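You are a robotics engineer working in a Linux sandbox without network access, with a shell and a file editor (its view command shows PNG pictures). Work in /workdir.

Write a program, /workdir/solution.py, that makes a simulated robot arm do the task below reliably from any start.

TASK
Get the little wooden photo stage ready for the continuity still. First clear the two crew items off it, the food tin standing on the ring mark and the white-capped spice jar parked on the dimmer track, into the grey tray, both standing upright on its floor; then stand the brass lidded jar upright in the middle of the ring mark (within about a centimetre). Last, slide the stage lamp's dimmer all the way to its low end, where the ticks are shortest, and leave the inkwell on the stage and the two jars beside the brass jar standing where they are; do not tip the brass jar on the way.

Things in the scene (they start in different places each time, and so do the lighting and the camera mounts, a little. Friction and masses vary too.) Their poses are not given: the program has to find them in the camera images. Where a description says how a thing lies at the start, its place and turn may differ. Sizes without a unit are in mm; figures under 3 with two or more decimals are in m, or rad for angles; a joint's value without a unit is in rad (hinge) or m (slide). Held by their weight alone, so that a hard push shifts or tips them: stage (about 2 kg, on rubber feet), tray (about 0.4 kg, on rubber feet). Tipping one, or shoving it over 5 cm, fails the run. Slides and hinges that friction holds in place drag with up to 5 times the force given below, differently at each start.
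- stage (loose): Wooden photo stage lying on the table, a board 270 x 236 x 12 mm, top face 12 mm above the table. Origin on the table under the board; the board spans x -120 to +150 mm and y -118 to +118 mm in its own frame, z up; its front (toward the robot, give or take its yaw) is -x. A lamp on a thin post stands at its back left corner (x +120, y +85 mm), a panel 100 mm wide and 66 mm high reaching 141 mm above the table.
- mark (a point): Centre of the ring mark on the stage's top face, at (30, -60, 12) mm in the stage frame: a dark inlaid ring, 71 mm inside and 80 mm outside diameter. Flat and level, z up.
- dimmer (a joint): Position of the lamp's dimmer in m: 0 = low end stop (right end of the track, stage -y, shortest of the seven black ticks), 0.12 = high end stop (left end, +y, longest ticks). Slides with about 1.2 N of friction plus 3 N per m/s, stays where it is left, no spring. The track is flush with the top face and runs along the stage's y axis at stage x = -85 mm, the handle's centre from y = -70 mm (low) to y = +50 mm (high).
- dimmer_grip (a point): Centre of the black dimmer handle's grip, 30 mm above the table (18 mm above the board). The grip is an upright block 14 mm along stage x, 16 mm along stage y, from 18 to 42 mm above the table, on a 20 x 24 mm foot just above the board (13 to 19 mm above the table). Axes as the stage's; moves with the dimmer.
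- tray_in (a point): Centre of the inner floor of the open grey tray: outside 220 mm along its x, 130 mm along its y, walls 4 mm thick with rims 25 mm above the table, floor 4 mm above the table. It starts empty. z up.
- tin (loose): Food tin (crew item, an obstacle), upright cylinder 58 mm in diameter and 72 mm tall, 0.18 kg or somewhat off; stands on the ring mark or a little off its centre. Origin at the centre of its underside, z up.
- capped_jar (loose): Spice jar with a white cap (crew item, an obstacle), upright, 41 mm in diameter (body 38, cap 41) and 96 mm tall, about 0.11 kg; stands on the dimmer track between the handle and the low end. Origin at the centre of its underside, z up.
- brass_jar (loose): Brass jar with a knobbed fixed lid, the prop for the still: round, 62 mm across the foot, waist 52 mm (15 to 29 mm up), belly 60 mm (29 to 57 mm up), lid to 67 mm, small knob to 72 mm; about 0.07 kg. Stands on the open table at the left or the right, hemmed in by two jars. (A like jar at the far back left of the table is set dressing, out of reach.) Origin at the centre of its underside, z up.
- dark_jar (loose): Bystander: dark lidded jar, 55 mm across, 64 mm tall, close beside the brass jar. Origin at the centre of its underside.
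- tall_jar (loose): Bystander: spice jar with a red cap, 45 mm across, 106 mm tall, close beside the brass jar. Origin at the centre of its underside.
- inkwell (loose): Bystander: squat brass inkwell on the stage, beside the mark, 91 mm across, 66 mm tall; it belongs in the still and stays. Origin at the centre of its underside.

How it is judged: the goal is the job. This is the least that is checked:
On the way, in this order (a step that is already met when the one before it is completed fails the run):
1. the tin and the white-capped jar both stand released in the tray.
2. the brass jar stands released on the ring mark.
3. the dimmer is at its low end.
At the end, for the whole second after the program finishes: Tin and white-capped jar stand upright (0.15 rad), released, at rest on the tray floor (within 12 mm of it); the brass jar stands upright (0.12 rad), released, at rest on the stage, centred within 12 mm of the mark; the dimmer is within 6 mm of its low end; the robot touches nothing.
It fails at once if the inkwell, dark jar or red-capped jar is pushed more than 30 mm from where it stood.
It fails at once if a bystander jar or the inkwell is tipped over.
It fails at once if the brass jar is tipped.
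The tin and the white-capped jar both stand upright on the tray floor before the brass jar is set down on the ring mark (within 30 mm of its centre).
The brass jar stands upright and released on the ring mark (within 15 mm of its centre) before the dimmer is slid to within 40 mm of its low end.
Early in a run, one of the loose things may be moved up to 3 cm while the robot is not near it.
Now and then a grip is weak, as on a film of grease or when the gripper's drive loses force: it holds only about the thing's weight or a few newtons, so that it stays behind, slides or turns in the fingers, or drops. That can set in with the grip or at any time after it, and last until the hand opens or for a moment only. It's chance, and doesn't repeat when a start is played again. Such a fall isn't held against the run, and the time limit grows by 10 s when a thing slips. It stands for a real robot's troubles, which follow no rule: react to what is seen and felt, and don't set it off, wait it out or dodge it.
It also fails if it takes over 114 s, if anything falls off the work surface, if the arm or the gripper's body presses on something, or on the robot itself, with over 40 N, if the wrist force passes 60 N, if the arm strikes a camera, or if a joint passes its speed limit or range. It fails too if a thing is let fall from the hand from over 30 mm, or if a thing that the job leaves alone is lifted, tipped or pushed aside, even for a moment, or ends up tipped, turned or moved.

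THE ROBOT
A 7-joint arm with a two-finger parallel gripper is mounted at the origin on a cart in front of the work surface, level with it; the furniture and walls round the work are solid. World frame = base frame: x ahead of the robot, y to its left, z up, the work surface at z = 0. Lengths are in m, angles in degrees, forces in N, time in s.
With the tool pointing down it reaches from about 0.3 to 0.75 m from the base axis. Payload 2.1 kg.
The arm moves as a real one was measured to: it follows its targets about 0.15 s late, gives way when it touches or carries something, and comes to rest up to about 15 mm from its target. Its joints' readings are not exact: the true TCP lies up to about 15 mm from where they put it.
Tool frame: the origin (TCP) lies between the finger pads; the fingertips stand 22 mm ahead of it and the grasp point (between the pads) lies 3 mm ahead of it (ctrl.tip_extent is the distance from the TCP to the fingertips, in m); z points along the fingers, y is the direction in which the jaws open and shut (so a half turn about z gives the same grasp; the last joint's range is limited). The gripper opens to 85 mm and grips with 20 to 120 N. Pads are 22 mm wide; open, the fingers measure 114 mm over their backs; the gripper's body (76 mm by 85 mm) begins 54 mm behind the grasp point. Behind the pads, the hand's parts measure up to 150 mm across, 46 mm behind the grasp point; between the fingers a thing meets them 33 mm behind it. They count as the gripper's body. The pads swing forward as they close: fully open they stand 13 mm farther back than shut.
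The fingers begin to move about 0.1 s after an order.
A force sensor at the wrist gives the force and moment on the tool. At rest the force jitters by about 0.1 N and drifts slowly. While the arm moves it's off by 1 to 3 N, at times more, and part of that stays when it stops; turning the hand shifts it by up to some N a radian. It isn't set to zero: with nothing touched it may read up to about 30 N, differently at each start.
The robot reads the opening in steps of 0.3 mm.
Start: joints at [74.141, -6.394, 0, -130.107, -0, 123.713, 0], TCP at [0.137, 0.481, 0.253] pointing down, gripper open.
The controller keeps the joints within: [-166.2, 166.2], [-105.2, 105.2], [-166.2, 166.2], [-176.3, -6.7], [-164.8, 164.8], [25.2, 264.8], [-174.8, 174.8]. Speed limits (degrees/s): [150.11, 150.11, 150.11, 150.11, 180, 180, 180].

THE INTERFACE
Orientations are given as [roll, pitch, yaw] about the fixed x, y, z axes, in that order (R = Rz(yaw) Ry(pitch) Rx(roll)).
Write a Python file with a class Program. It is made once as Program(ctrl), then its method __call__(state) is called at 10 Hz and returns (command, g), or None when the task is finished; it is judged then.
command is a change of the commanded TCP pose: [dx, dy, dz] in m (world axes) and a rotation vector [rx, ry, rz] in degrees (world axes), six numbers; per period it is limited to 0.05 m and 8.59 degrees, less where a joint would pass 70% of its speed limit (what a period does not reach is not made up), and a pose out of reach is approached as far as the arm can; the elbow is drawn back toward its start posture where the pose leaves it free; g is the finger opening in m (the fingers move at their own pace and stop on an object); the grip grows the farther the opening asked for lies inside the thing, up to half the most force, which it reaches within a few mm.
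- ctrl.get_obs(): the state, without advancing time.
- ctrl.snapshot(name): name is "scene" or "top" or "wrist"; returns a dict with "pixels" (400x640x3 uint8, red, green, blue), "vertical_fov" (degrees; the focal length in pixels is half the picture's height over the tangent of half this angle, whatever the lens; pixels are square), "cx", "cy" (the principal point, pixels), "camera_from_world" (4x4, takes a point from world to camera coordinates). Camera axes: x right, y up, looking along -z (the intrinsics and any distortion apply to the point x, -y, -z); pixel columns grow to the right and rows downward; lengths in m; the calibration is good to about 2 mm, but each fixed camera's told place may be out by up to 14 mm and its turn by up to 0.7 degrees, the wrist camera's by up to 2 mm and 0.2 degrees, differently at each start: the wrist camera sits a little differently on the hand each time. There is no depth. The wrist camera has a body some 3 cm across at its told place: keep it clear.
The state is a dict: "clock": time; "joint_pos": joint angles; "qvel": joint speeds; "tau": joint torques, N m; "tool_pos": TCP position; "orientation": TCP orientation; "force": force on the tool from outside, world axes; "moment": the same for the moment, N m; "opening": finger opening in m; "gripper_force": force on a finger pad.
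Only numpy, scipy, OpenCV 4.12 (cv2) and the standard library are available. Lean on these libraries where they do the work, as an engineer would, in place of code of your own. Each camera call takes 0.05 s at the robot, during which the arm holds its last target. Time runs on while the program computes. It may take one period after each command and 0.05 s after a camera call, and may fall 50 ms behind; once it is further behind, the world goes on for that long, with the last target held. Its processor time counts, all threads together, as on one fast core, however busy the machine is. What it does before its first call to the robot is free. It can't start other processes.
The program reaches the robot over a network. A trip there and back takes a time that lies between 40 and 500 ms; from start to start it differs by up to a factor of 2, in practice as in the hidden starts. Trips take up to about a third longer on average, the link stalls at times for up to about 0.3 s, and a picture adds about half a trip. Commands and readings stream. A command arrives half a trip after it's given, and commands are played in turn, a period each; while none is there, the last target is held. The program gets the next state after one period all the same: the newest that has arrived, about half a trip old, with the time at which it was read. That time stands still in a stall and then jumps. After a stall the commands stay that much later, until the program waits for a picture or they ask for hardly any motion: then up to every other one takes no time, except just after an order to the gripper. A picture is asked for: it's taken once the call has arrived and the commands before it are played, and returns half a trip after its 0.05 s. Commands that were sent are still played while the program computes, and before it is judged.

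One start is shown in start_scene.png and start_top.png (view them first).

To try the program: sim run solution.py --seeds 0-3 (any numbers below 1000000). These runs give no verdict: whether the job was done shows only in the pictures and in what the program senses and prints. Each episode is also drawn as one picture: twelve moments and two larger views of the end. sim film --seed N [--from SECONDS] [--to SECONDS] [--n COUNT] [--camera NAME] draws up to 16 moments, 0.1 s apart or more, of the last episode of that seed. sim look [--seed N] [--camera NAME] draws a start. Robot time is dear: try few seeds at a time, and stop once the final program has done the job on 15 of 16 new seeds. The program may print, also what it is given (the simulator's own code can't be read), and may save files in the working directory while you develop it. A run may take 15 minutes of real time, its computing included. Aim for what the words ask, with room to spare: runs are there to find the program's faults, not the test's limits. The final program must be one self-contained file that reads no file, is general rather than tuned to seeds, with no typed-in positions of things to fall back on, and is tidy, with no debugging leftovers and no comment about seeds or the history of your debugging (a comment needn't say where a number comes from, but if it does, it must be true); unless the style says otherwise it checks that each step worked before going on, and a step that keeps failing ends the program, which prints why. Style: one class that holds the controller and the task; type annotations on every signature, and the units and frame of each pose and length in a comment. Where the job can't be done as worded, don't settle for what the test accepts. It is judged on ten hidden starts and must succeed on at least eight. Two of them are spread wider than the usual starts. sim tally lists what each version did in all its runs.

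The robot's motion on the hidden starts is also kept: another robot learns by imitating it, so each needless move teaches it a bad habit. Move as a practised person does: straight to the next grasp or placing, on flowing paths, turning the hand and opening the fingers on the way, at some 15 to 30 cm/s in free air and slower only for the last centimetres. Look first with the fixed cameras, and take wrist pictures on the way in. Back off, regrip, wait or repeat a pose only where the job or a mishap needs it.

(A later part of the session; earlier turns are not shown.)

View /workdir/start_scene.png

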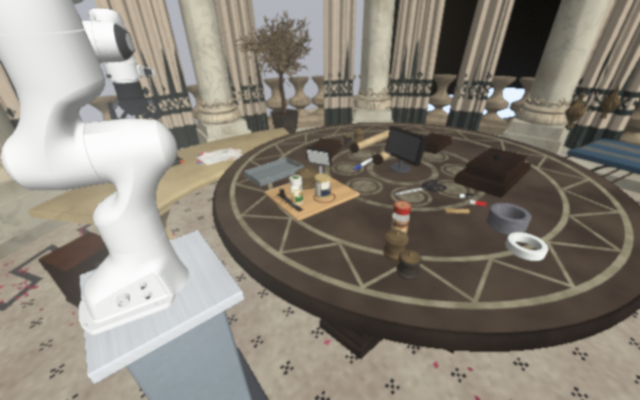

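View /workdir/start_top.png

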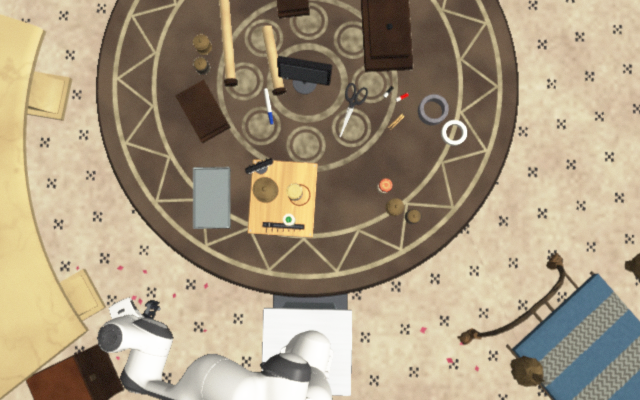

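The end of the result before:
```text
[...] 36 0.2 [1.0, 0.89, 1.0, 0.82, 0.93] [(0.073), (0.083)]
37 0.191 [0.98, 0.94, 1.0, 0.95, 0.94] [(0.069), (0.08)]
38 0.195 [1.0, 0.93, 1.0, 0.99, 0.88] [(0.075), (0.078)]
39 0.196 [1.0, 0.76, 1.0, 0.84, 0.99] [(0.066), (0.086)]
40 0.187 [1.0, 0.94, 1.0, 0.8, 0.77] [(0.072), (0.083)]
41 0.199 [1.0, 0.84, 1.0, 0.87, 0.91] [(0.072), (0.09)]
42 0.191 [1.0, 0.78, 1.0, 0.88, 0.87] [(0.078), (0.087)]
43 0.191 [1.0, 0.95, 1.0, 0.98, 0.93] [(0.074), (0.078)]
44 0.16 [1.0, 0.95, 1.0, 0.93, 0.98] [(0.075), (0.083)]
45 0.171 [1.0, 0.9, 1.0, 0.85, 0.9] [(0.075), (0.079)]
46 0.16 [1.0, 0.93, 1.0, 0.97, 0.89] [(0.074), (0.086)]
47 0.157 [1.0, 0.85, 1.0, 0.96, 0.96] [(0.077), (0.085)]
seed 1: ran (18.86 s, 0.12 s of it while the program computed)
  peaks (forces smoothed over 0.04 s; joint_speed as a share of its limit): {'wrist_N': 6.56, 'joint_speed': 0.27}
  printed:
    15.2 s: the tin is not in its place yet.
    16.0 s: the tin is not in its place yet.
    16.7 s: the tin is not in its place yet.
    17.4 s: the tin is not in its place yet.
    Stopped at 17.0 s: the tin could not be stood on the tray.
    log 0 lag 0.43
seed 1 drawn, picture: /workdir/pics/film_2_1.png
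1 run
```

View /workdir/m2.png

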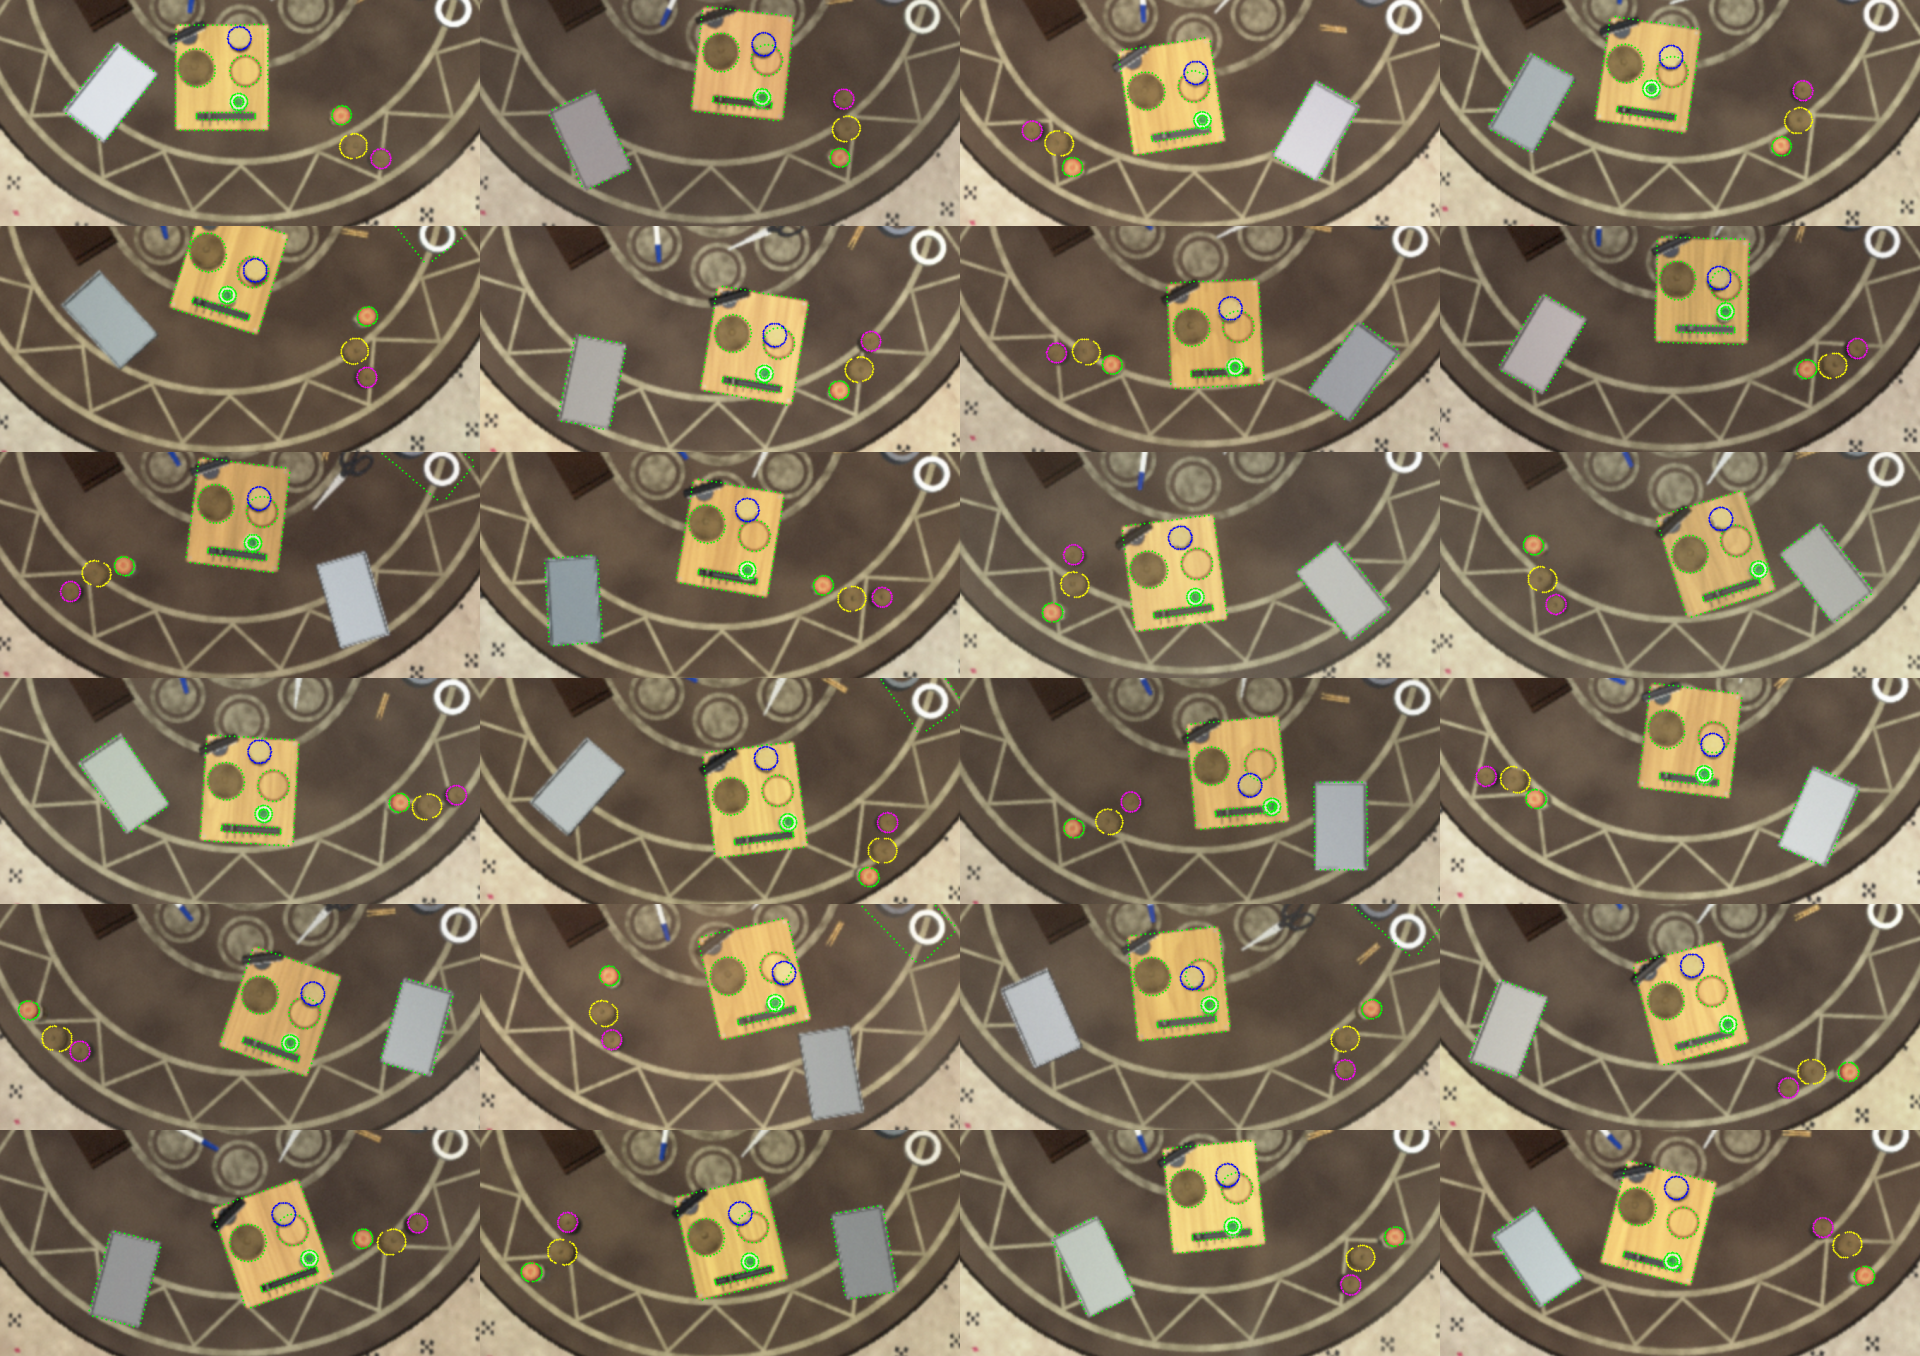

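```bash
cd /workdir; python3 show.py 0; python3 show.py 0 0 15
```

View /workdir/m.png

```text
2 3.6 stage pos [502.6 110.2   3.3] 18.9 moved [ 17.5 -28.9   3.3] score 0.86 agree 0.81
2 3.6 capped_jar pos [464.9  31.8   9.1] -0.0 moved [ 1.4  4.3 -6.2] score 1.00 agree 1.00
2 3.6 tin pos [552.5  27.9  15.3] 0.0 moved [-11.5 -32.5   0. ] score 0.15 agree 0.00
2 3.6 inkwell pos [520.6 183.5  15.3] -0.0 moved [ 2.7  2.9 -0. ] score 0.62 agree 0.94
3 9.3 tray pos [577.9 418.3   0.1] -7.8 moved [ 48.2 -38.9   0.1] score 0.78 agree 0.81
4 12.4 capped_jar pos [525.6 424.3   5.1] 0.0 moved [-1.5 -0.   2.7] score 0.68 agree 1.00
5 15.2 stage pos [501.8 104.5   0.9] 18.8 moved [-0.8 -5.7 -2.4] score 0.81 agree 0.67
5 15.2 tin pos [556.7  56.3  12.9] 0.0 moved [-6.4  1.7  0. ] score 0.36 agree 0.45
6 16.0 stage pos [501.6 104.4   0.5] 18.8 moved [-0.2 -0.1 -0.4] score 0.81 agree 0.71
6 16.0 tin pos [556.6  55.9  12.8] 0.0 moved [-6.3  1.4  0.3] score 0.35 agree 0.40
7 16.7 stage pos [501.5 104.4   0.6] 18.8 moved [-0.1  0.   0. ] score 0.81 agree 0.70
7 16.7 tin pos [556.8  56.   12.7] 0.0 moved [-6.1  1.5  0.1] score 0.36 agree 0.38
8 17.4 stage pos [501.5 104.4   0.4] 18.8 moved [ 0.  -0.  -0.1] score 0.81 agree 0.70
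8 17.4 tin pos [556.6  56.1  12.5] 0.0 moved [-6.3  1.6  0.1] score 0.36 agree 0.40
0.00 [137.7 479.4 250.7] 74 [-1.1  1.5  0.2] trim [0. 0. 0.] F [ 0.7 -4.7 -2.1] 75 85.4 0 transfer/pick/follow 0.27
0.91 [141.5 474.1 249.8] 74 [-4.9  6.8  1.1] trim [-0. -0. -0.] F [ 0.7 -4.6 -2.3] 75 85.4 0 transfer/pick/follow 
0.94 [150.  462.5 247.9] 73 [-13.3  18.4   3.1] trim [-0. -0. -0.] F [ 0.7 -4.5 -2.1] 75 85.4 0 transfer/pick/follow 
1.10 [162.6 445.  244.9] 71 [-26.   35.9   6. ] trim [-0. -0. -0.] F [ 0.6 -4.7 -2.1] 75 85.4 0 transfer/pick/follow 
1.21 [177.9 424.  241.4] 70 [-41.3  56.9   9.5] trim [-0. -0. -0.] F [ 0.7 -4.6 -2.3] 75 75.9 0 transfer/pick/follow 
1.27 [194.  401.9 237.7] 68 [-57.3  78.9  13.2] trim [-0.  0. -0.] F [ 0.5 -4.6 -1.9] 75 74.9 0 transfer/pick/follow 
1.41 [210.  379.9 234. ] 67 [-70.4  98.6  15.3] trim [-0.1 -0.1  0.2] F [ 0.  -3.5 -1.7] 75 74.9 0 transfer/pick/follow 
1.47 [226.  357.8 230.3] 65 [-82.1 116.7  16.9] trim [-0.3 -0.4  0.6] F [-0.1 -2.7 -2.5] 75 74.9 0 transfer/pick/follow 
1.58 [242.  335.7 226.6] 63 [-83.4 122.8  15.1] trim [-0.3 -0.4  0.6] F [-0.6 -2.2 -3.2] 75 74.9 0 transfer/pick/follow 
1.70 [258.  313.7 222.9] 62 [-79.2 120.1  14.4] trim [-0.3 -0.4  0.6] F [-0.5 -4.6 -2.8] 75 74.9 0 transfer/pick/follow 
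1.81 [274.1 291.6 219.3] 60 [-76.2 116.   15.4] trim [-0.3 -0.4  0.6] F [ 0.2 -3.2 -0.9] 75 74.9 0 transfer/pick/follow 
1.88 [290.1 269.6 215.6] 58 [-80.2 120.   17.2] trim [-0.3 -0.4  0.6] F [-0.  -3.5 -0.5] 75 74.9 0 transfer/pick/follow 
1.99 [306.1 247.5 211.9] 57 [-79.8 116.6  17.9] trim [-0.3 -0.4  0.6] F [ 0.1 -4.3 -2.1] 75 74.9 0 transfer/pick/follow 
2.07 [322.1 225.4 208.2] 55 [-84.6 121.4  19.2] trim [-0.3 -0.4  0.6] F [ 0.1 -4.1 -2. ] 75 74.9 0 transfer/pick/follow 
2.21 [338.2 203.4 204.5] 53 [-78.5 111.2  17.8] trim [-0.3 -0.4  0.6] F [ 1.3 -3.  -2.6] 75 74.9 0 transfer/pick/follow 
2.29 [354.2 181.3 200.8] 52 [-81.3 114.5  18.5] trim [-0.3 -0.4  0.6] F [ 1.6 -4.  -1.1] 75 74.9 0 transfer/pick/follow 
2.38 [370.2 159.3 197.1] 50 [-82.9 115.9  18.9] trim [-0.3 -0.4  0.6] F [ 0.6 -4.1 -1.4] 75 74.9 0 transfer/pick/follow 
2.50 [386.2 137.2 193.4] 48 [-80.6 111.9  18.5] trim [-0.3 -0.4  0.6] F [ 1.  -3.9 -2. ] 75 74.9 0 transfer/pick/follow 
2.61 [402.2 115.1 189.7] 47 [-79.9 109.7  18.6] trim [-0.3 -0.4  0.6] F [ 0.2 -4.1 -1. ] 75 74.9 0 transfer/pick/follow 
2.71 [417.8  93.7 186.1] 45 [-81.  109.3  19.6] trim [-0.3 -0.4  0.6] F [ 0.6 -6.1 -1.8] 75 74.9 0 transfer/pick/follow 
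2.76 [431.1  75.4 183.1] 44 [-87.5 117.1  21.8] trim [-0.3 -0.4  0.6] F [-0.7 -4.9 -0.3] 75 74.9 0 transfer/pick/follow 
2.84 [439.8  63.5 181.1] 43 [-84.8 111.4  22.4] trim [-0.3 -0.4  0.6] F [ 0.7 -4.8 -1.7] 75 74.9 0 transfer/pick/follow 
3.00 [443.6  58.2 180.2] 42 [-67.3  81.6  17.2] trim [-0.3 -0.4  0.6] F [-1.3 -5.2 -2.5] 75 74.9 0 transfer/pick/follow 
3.11 [444.3  57.2 180. ] 42 [-52.3  58.4  13.4] trim [-0.3 -0.4  0.6] F [ 0.4 -5.8 -2.6] 75 74.9 0 transfer/pick/follow 
3.19 [445.   56.3 178.5] 42 [-40.1  40.8  12.5] trim [0.4 0.1 0.5] F [ 0.8 -5.3 -3.4] 75 74.9 0 transfer/pick/follow 0.04
3.73 [447.4  53.4 173.4] 42 [-7.5  1.6  6.6] trim [1.1 0.6 0.6] F [-0.1 -4.5 -2.3] 75 74.9 0 transfer/pick/follow 
3.81 [451.7  48.2 164. ] 41 [-11.7   7.4  16. ] trim [1.7 1.  0.6] F [-0.2 -4.5 -2.4] 75 74.9 0 transfer/pick/follow 
3.93 [457.2  41.4 151.9] 40 [-17.2  13.8  28.1] trim [2.4 1.4 0.6] F [-0.3 -4.7 -2.3] 75 74.9 0 transfer/pick/follow 
4.04 [461.7  35.8 138.5] 39 [-21.6  19.1  41.6] trim [3.1 1.8 0.6] F [-0.2 -4.6 -2.2] 75 74.9 0 transfer/pick/follow 
4.14 [464.2  32.6 124. ] 39 [-24.1  22.2  56.1] trim [3.8 2.1 0.5] F [-0.2 -4.2 -1.7] 75 74.9 0 transfer/pick/follow 
4.22 [464.9  31.8 110. ] 39 [-23.7  22.1  68.8] trim [4.4 2.6 0.6] F [-0.2 -4.6 -1.8] 75 74.9 0 transfer/pick/follow 
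4.33 [464.9  31.8  98.5] 39 [-21.   18.5  74.8] trim [5.  3.1 0.6] F [-0.2 -4.4 -1.1] 75 74.9 0 transfer/pick/follow 
4.42 [464.9  31.8  91.1] 39 [-17.2  12.9  73. ] trim [5.6 3.6 0.5] F [ 0.1 -5.1 -1. ] 75 74.9 0 transfer/pick/follow 
4.53 [464.9  31.8  87.5] 39 [-12.    5.6  62.2] trim [6.4 4.2 0.6] F [ 1.4 -4.8 -1.4] 75 74.9 0 transfer/pick/follow 
4.63 [464.9  31.8  86.2] 39 [-7.3  1.1 47.3] trim [7.3 4.4 0.5] F [ 1.7 -5.3 -1.8] 75 74.9 0 transfer/pick/follow 
4.74 [464.9  31.8  86.1] 39 [-4.6  0.4 30.7] trim [8.  4.4 0.6] F [ 0.9 -5.  -2.1] 75 74.9 0 transfer/pick/follow 
4.83 [464.9  31.8  86.1] 39 [-3.5  1.4 19. ] trim [8.5 4.2 0.7] F [ 0.1 -4.5 -2.9] 75 74.9 0 transfer/pick/hold 
4.93 [464.9  31.8  86.1] 39 [-2.2  2.6  7.6] trim [8.9 3.8 0.7] F [-0.5 -4.8 -2.8] 75 74.9 0 transfer/pick/hold 
5.02 [464.9  31.8  86.1] 39 [-0.9  3.   2.5] trim [9.  3.3 0.7] F [-0.2 -5.1 -2.1] 75 74.9 0 transfer/pick/hold 
5.12 [464.9  31.8  86.1] 39 [1.1 3.1 0.2] trim [8.9 2.8 0.7] F [ 0.1 -4.9 -2. ] 75 74.9 0 transfer/pick/hold 
5.22 [464.9  31.8  86.1] 39 [2.7 3.2 0.6] trim [8.4 2.2 0.7] F [-0.1 -4.4 -1.8] 75 74.9 0 transfer/pick/hold 
5.33 [464.9  31.8  86.1] 39 [3.9 3.1 1.2] trim [7.8 1.7 0.7] F [-0.4 -4.8 -1.8] 75 74.9 0 transfer/pick/hold 
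5.43 [464.9  31.8  86.1] 39 [4.3 2.9 1.4] trim [7.1 1.3 0.5] F [-0.1 -4.9 -2.1] 75 74.9 0 transfer/pick/hold 
5.54 [464.9  31.8  86.1] 39 [4.4 2.6 1.3] trim [6.4 0.8 0.3] F [ 0.1 -4.8 -1.8] 75 74.9 0 transfer/pick/hold 
5.63 [464.9  31.8  86.1] 39 [4.4 2.3 1.2] trim [5.6 0.5 0.1] F [-0.1 -4.6 -2. ] 75 74.9 0 transfer/pick/hold 
5.72 [464.9  31.8  86.1] 39 [4.3 2.  1. ] trim [ 4.9  0.1 -0.1] F [-0.4 -4.8 -2.2] 75 74.9 0 transfer/pick/hold 
5.83 [464.9  31.8  86.1] 39 [4.3 1.7 0.9] trim [ 4.9  0.1 -0.1] F [-0.2 -4.9 -2. ] 31 74.9 0 transfer/pick/hold 
5.90 [464.9  31.8  86.1] 39 [4.2 1.5 0.8] trim [ 4.9  0.1 -0.1] F [-0.4 -4.7 -2. ] 31 74.9 0 transfer/pick/hold 
6.03 [464.9  31.8  86.1] 39 [4.2 1.2 0.6] trim [ 4.9  0.1 -0.1] F [-0.4 -4.9 -2.2] 31 74.9 0 transfer/pick/hold 
6.12 [464.9  31.8  86.1] 39 [4.1 1.1 0.5] trim [ 4.9  0.1 -0.1] F [-0.2 -4.7 -2.1] 31 74.9 0 transfer/pick/hold 
6.22 [464.9  31.8  86.1] 39 [4.1 0.9 0.4] trim [ 4.9  0.1 -0.1] F [-0.4 -4.7 -2. ] 31 74.9 0 transfer/pick/hold 
6.33 [464.9  31.8  86.1] 39 [4.  0.9 0.3] trim [ 4.9  0.1 -0.1] F [-0.5 -4.6 -2.2] 31 59.7 0 transfer/pick/hold 
6.42 [464.9  31.8  86.1] 39 [3.9 1.1 0.2] trim [ 4.9  0.1 -0.1] F [-0.3 -4.  -1.1] 31 46.1 0 transfer/pick/hold 
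6.54 [464.9  31.8  88. ] 39 [ 4.5  1.1 -1.3] trim [ 4.2 -0.1 -0.2] F [-0.2 -4.7 -1.1] 31 39.0 60 transfer/place/follow 
6.63 [464.9  31.8  94.7] 39 [ 4.4  1.1 -8.1] trim [ 3.5 -0.2 -0.2] F [ 0.3 -5.1  0.8] 31 39.0 60 transfer/place/follow 
6.73 [464.9  32.7 108.9] 39 [  4.4   0.2 -22.3] trim [ 2.7 -0.4 -0.2] F [-0.2 -5.4  2.3] 31 39.0 61 transfer/place/follow 
6.82 [465.3  40.6 126.5] 39 [  4.1  -7.8 -40. ] trim [ 2.  -0.6 -0.2] F [-0.  -5.2  2.1] 31 39.0 61 transfer/place/follow 
6.92 [466.   56.5 144.1] 39 [  3.4 -23.7 -57.5] trim [ 1.3 -0.7 -0.2] F [-0.2 -5.2  2.1] 31 39.0 61 transfer/place/follow 
7.00 [466.9  79.6 158.8] 39 [  2.5 -46.8 -72.2] trim [ 0.5 -0.9 -0.2] F [-0.  -5.1  0.8] 31 39.0 61 transfer/place/follow 
7.14 [468.  104.1 171.7] 39 [  1.8 -71.2 -84.3] trim [-0.3 -1.1 -0.2] F [-0.4 -4.6 -4. ] 31 39.0 60 transfer/place/follow 
7.23 [469.1 129.8 180.1] 39 [  3.1 -96.2 -87.8] trim [-1.4 -1.4 -0.2] F [-0.1 -5.9 -5.4] 31 39.0 60 transfer/place/follow 
7.30 [470.2 156.8 183.7] 39 [   4.  -121.   -83.8] trim [-1.4 -1.4 -0.2] F [-0.2 -6.9 -5.3] 31 39.0 60 transfer/place/follow 
7.38 [471.4 184.7 183.9] 39 [   4.1 -143.   -71.2] trim [-1.4 -1.4 -0.2] F [-0.9 -6.7 -4.1] 31 39.0 60 transfer/place/follow 
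7.52 [472.6 212.7 183.9] 39 [   3.1 -146.9  -41. ] trim [-1.4 -1.4 -0.2] F [-0.2 -6.5 -2.4] 31 39.0 60 transfer/place/follow 
7.63 [473.8 240.5 182.5] 39 [  -0.7 -144.5  -18.4] trim [-1.4 -1.4 -0.2] F [-1.  -5.5 -2.3] 31 39.0 60 transfer/place/follow 
7.72 [475.  268.1 179.2] 39 [  -4.2 -149.3   -4.7] trim [-1.4 -1.4 -0.2] F [ 0.  -5.  -1.8] 31 39.0 60 transfer/place/follow 
7.84 [476.2 295.5 173.9] 39 [  -8.1 -144.2    9.2] trim [-1.4 -1.4 -0.2] F [-1.1 -3.9 -1.9] 31 39.0 60 transfer/place/follow 
7.91 [477.3 322.9 168. ] 39 [ -10.3 -154.5   17.6] trim [-1.4 -1.4 -0.2] F [-0.7 -5.7 -1.8] 31 39.0 60 transfer/place/follow 
8.03 [478.5 350.2 162. ] 39 [ -12.2 -148.2   24.7] trim [-1.4 -1.4 -0.2] F [-1.2 -4.1 -3.1] 31 39.0 60 transfer/place/follow 
8.12 [479.7 377.6 156.1] 39 [ -13.  -152.3   29.7] trim [-1.4 -1.4 -0.2] F [ 0.2 -4.5 -2.8] 31 39.0 60 transfer/place/follow 
8.22 [480.8 404.9 150.2] 39 [ -13.3 -151.9   33.1] trim [-1.4 -1.4 -0.2] F [ 0.2 -4.1 -4.3] 31 39.0 60 transfer/place/follow 
8.33 [481.9 430.4 144.6] 39 [ -13.3 -145.7   33.7] trim [-1.4 -1.4 -0.2] F [-0.9 -5.4 -2.9] 31 39.0 60 transfer/place/follow 
8.43 [482.8 450.8 140.2] 39 [ -13.5 -139.3   32.4] trim [-1.4 -1.4 -0.2] F [ 0.3 -4.8 -2.8] 31 39.0 60 transfer/place/follow 
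8.53 [483.3 462.5 137.6] 39 [ -13.2 -124.2   28.6] trim [-1.4 -1.4 -0.2] F [-0.8 -5.  -3.4] 31 39.0 60 transfer/place/follow 
8.62 [483.5 466.9 136.7] 39 [ -12.6 -103.8   23.9] trim [-1.4 -1.4 -0.2] F [ 0.4 -4.1 -3.5] 31 39.0 60 transfer/place/follow 
8.73 [483.5 467.3 136.6] 39 [-11.7 -75.   17.7] trim [-1.4 -1.4 -0.2] F [ 0.7 -5.5 -3.8] 31 39.0 60 transfer/place/follow 
8.83 [484.9 466.1 136. ] 39 [-12.3 -47.7  12.6] trim [-1.  -1.7  0.5] F [ 0.6 -5.3 -3.2] 31 39.0 60 transfer/place/follow 0.04
9.40 [489.6 462.3 133.8] 39 [-7.7  6.6 -0.3] trim [-0.7 -2.   1. ] F [ 0.  -4.9 -3.4] 31 39.0 60 transfer/place/follow 
9.49 [498.1 455.3 129.7] 39 [-16.3  13.7   3.9] trim [-0.5 -2.3  1.5] F [-0.1 -4.8 -3.4] 31 39.0 60 transfer/place/follow 
9.57 [509.2 446.2 124.5] 39 [-27.7  23.    9.1] trim [-0.1 -2.6  2. ] F [-0.1 -4.7 -2.9] 31 39.0 60 transfer/place/follow 
9.70 [520.2 437.2 118.4] 39 [-38.7  32.   15.2] trim [ 0.2 -2.9  2.5] F [-0.2 -4.7 -3. ] 31 39.0 60 transfer/place/follow 
9.80 [527.7 431.1 110. ] 39 [-45.   36.9  23.5] trim [ 0.4 -3.   3. ] F [-0.7 -4.7 -2.4] 31 39.0 60 transfer/place/follow 
9.89 [531.3 428.1 100.6] 39 [-45.2  36.1  32.6] trim [ 0.5 -3.   3.3] F [-0.6 -4.4 -2.9] 31 39.0 60 transfer/place/follow 
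9.93 [531.6 427.8  91.9] 39 [-43.1  33.6  40.8] trim [ 0.7 -2.9  3.4] F [-0.4 -4.1 -3.2] 31 39.0 60 transfer/place/follow 
10.09 [531.6 427.8  86.5] 39 [-28.9  18.1  41.5] trim [ 1.1 -2.3  3.2] F [ 0.2 -4.4 -3. ] 31 39.0 60 transfer/place/follow 
10.18 [531.6 427.8  83.5] 39 [-18.4   7.3  39.6] trim [ 1.5 -1.3  2.8] F [-0.  -4.4 -1.5] 31 39.0 60 transfer/place/follow 
10.30 [531.6 427.8  82.1] 39 [-7.6 -4.3 32.6] trim [1.9 0.  2.3] F [ 2.2 -6.5 -2.6] 31 39.0 60 transfer/place/follow 
10.38 [531.6 427.8  81.7] 39 [-4.2 -8.9 25.5] trim [2.3 1.7 1.8] F [ 1.1 -5.9 -2.8] 31 39.0 60 transfer/place/follow 
10.49 [531.6 427.8  81.7] 39 [-3.9 -9.4 15.3] trim [2.9 3.3 1.7] F [ 0.6 -5.3 -3.5] 31 39.0 60 transfer/place/follow 
10.58 [531.6 427.8  80.5] 39 [-4.1 -8.1  9.3] trim [2.9 3.3 1.7] F [ 0.1 -4.5 -3.8] 31 39.0 60 transfer/place 
10.68 [531.6 427.8  79.3] 39 [-3.9 -6.7  6. ] trim [2.9 3.3 1.7] F [-0.4 -5.2 -3.5] 31 39.0 60 transfer/place 
10.75 [531.6 427.8  78.1] 39 [-3.5 -5.6  5.4] trim [2.9 3.3 1.7] F [ 0.  -4.8 -3.6] 31 39.0 60 transfer/place 
10.87 [531.6 427.8  76.9] 39 [-2.6 -3.6  6.1] trim [2.9 3.3 1.7] F [-0.4 -4.8 -3. ] 31 39.0 60 transfer/place 
10.96 [531.6 427.8  75.7] 39 [-1.9 -1.8  7.6] trim [2.9 3.3 1.7] F [-0.1 -4.7 -2.5] 31 39.0 60 transfer/place 
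11.05 [531.6 427.8  74.5] 39 [-1.5 -0.5  8.6] trim [2.9 3.3 1.7] F [-0.2 -4.6 -2.7] 31 39.0 60 transfer/place 
11.19 [531.6 427.8  73.3] 39 [-1.4 -0.7  7.9] trim [2.9 3.3 1.7] F [-0.2 -4.7 -2.8] 31 39.0 60 transfer/place 
11.29 [531.6 427.8  72.1] 39 [-1.3 -1.   8.1] trim [2.9 3.3 1.7] F [ 0.2 -4.7 -2.4] 31 39.0 60 transfer/place 
11.39 [531.6 427.8  70.9] 39 [-1.2 -0.9  9.2] trim [2.9 3.3 1.7] F [-0.2 -5.3 -0.6] 31 39.0 60 transfer/place 
11.47 [531.6 427.8  69.7] 39 [-1.1 -0.8 10.4] trim [2.9 3.3 1.7] F [-0.3 -5.3 -0.5] 31 39.0 60 transfer/place 
11.57 [531.6 427.8  80. ] 39 [-1.2 -0.8  0. ] trim [2.9 3.3 1.7] F [-0.4 -5.3  0.8] 65 39.0 60 transfer/place 
11.69 [531.6 427.8  80. ] 39 [-1.2 -0.8 -0. ] trim [2.9 3.3 1.7] F [-0.6 -5.4  1.8] 65 39.0 60 transfer/place 
11.78 [531.6 427.8  80. ] 39 [-1.2 -0.8 -0.1] trim [2.9 3.3 1.7] F [-0.6 -5.5  2.7] 65 39.0 60 transfer/place 
11.88 [531.6 427.8  81.9] 39 [-1.2 -0.8 -2. ] trim [2.8 3.2 1.4] F [-0.9 -5.6  3.8] 85 39.0 61 transfer/pick/follow 
12.46 [531.6 427.8  88.6] 39 [ 0.5  0.6 -7. ] trim [2.7 3.1 1.4] F [-0.3 -5.  -1.9] 85 65.1 0 transfer/pick/follow 
12.57 [531.6 427.8 103.4] 39 [  0.5   0.6 -21.8] trim [2.7 3.  1.4] F [-0.2 -4.8 -1.7] 85 65.1 0 transfer/pick/follow 
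12.67 [531.8 426.3 124.5] 39 [  0.4   2.1 -42.9] trim [2.6 2.9 1.5] F [-0.2 -4.8 -1.7] 85 65.1 0 transfer/pick/follow 
12.78 [532.5 418.  145.1] 37 [ -0.3  10.4 -63.5] trim [2.5 2.8 1.4] F [-0.3 -4.8 -1.9] 85 71.9 0 transfer/pick/follow 
12.87 [533.9 402.4 161.9] 34 [ -1.   26.4 -79.5] trim [2.3 2.7 1.5] F [-0.1 -5.1 -2.5] 85 83.7 0 transfer/pick/follow 
12.94 [535.7 381.2 174.4] 30 [ -1.1  49.3 -89.6] trim [1.8 2.2 1.5] F [ 0.2 -4.7 -2.8] 85 85.1 0 transfer/pick/follow 
13.01 [537.7 358.9 184.1] 26 [ -0.4  73.7 -94.1] trim [0.8 1.4 1.6] F [-0.4 -5.8 -2.8] 85 85.1 0 transfer/pick/follow 
13.13 [539.7 335.9 189.7] 22 [  2.3  99.2 -79.7] trim [-0.9  0.2  1.4] F [ 0.3 -2.7 -2.1] 85 85.1 0 transfer/pick/follow 
13.21 [541.8 312.  191.3] 18 [  2.1 120.4 -63.8] trim [-0.9  0.2  1.4] F [ 0.2 -3.6 -1.5] 85 85.1 0 transfer/pick/follow 
13.36 [544.  287.9 191.3] 13 [  5.3 126.5 -29.1] trim [-0.9  0.2  1.4] F [ 0.2 -3.1 -0.9] 85 85.1 0 transfer/pick/follow 
13.46 [546.1 263.7 191.3] 9 [  6.6 128.6 -14.9] trim [-0.9  0.2  1.4] F [-0.5 -5.4 -1. ] 85 85.1 0 transfer/pick/follow 
13.57 [548.2 239.6 191.3] 4 [  6.8 124.5  -6.6] trim [-0.9  0.2  1.4] F [-0.2 -5.  -0.5] 85 85.1 0 transfer/pick/follow 
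13.68 [550.4 215.4 191.3] -0 [  4.3 119.5  -2.5] trim [-0.9  0.2  1.4] F [-0.1 -5.4 -2. ] 85 85.1 0 transfer/pick/follow 
13.78 [552.5 191.3 191.3] -5 [  1.  117.5  -0.7] trim [-0.9  0.2  1.4] F [-0.2 -5.3 -1.2] 85 85.1 0 transfer/pick/follow 
13.85 [554.6 167.1 191.3] -9 [ -1.9 122.2  -0.5] trim [-0.9  0.2  1.4] F [ 0.2 -4.1 -3.7] 85 85.1 0 transfer/pick/follow 
13.93 [556.7 143.1 190.6] -14 [ -3.8 124.9   0.1] trim [-0.9  0.2  1.4] F [-1.  -4.2 -1.8] 85 85.1 0 transfer/pick/follow 
14.06 [558.8 119.7 186.3] -18 [ -3.9 117.1   3.8] trim [-0.9  0.2  1.4] F [-0.7 -5.1 -1.9] 85 85.1 0 transfer/pick/follow 
14.16 [560.7  97.7 178.5] -22 [ -4.1 114.3  11.4] trim [-0.9  0.2  1.4] F [-0.2 -3.6 -0.5] 85 85.1 0 transfer/pick/follow 
14.22 [562.4  79.2 169.1] -25 [ -4.6 116.4  20.8] trim [-0.9  0.2  1.4] F [-1.8 -4.7  0.2] 85 85.1 0 transfer/pick/follow 
14.37 [563.4  67.  162.7] -28 [-3.5 93.8 27.4] trim [-0.9  0.2  1.4] F [-1.4 -4.4 -1.2] 85 85.1 0 transfer/pick/follow 
14.46 [563.9  61.5 159.9] -29 [-2.8 76.9 29.8] trim [-0.9  0.2  1.4] F [-1.4 -2.3 -2.1] 85 85.1 0 transfer/pick/follow 
14.54 [564.   60.4 159.3] -29 [-2.1 58.2 28.1] trim [-0.9  0.2  1.4] F [-1.2 -3.5 -1.5] 85 85.1 0 transfer/pick/follow 
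14.68 [563.8  59.  158.7] -29 [-1.7 32.6 20.8] trim [-0.4  0.9  1.1] F [-0.1 -5.2 -2.2] 85 85.1 0 transfer/pick/follow 0.08
```

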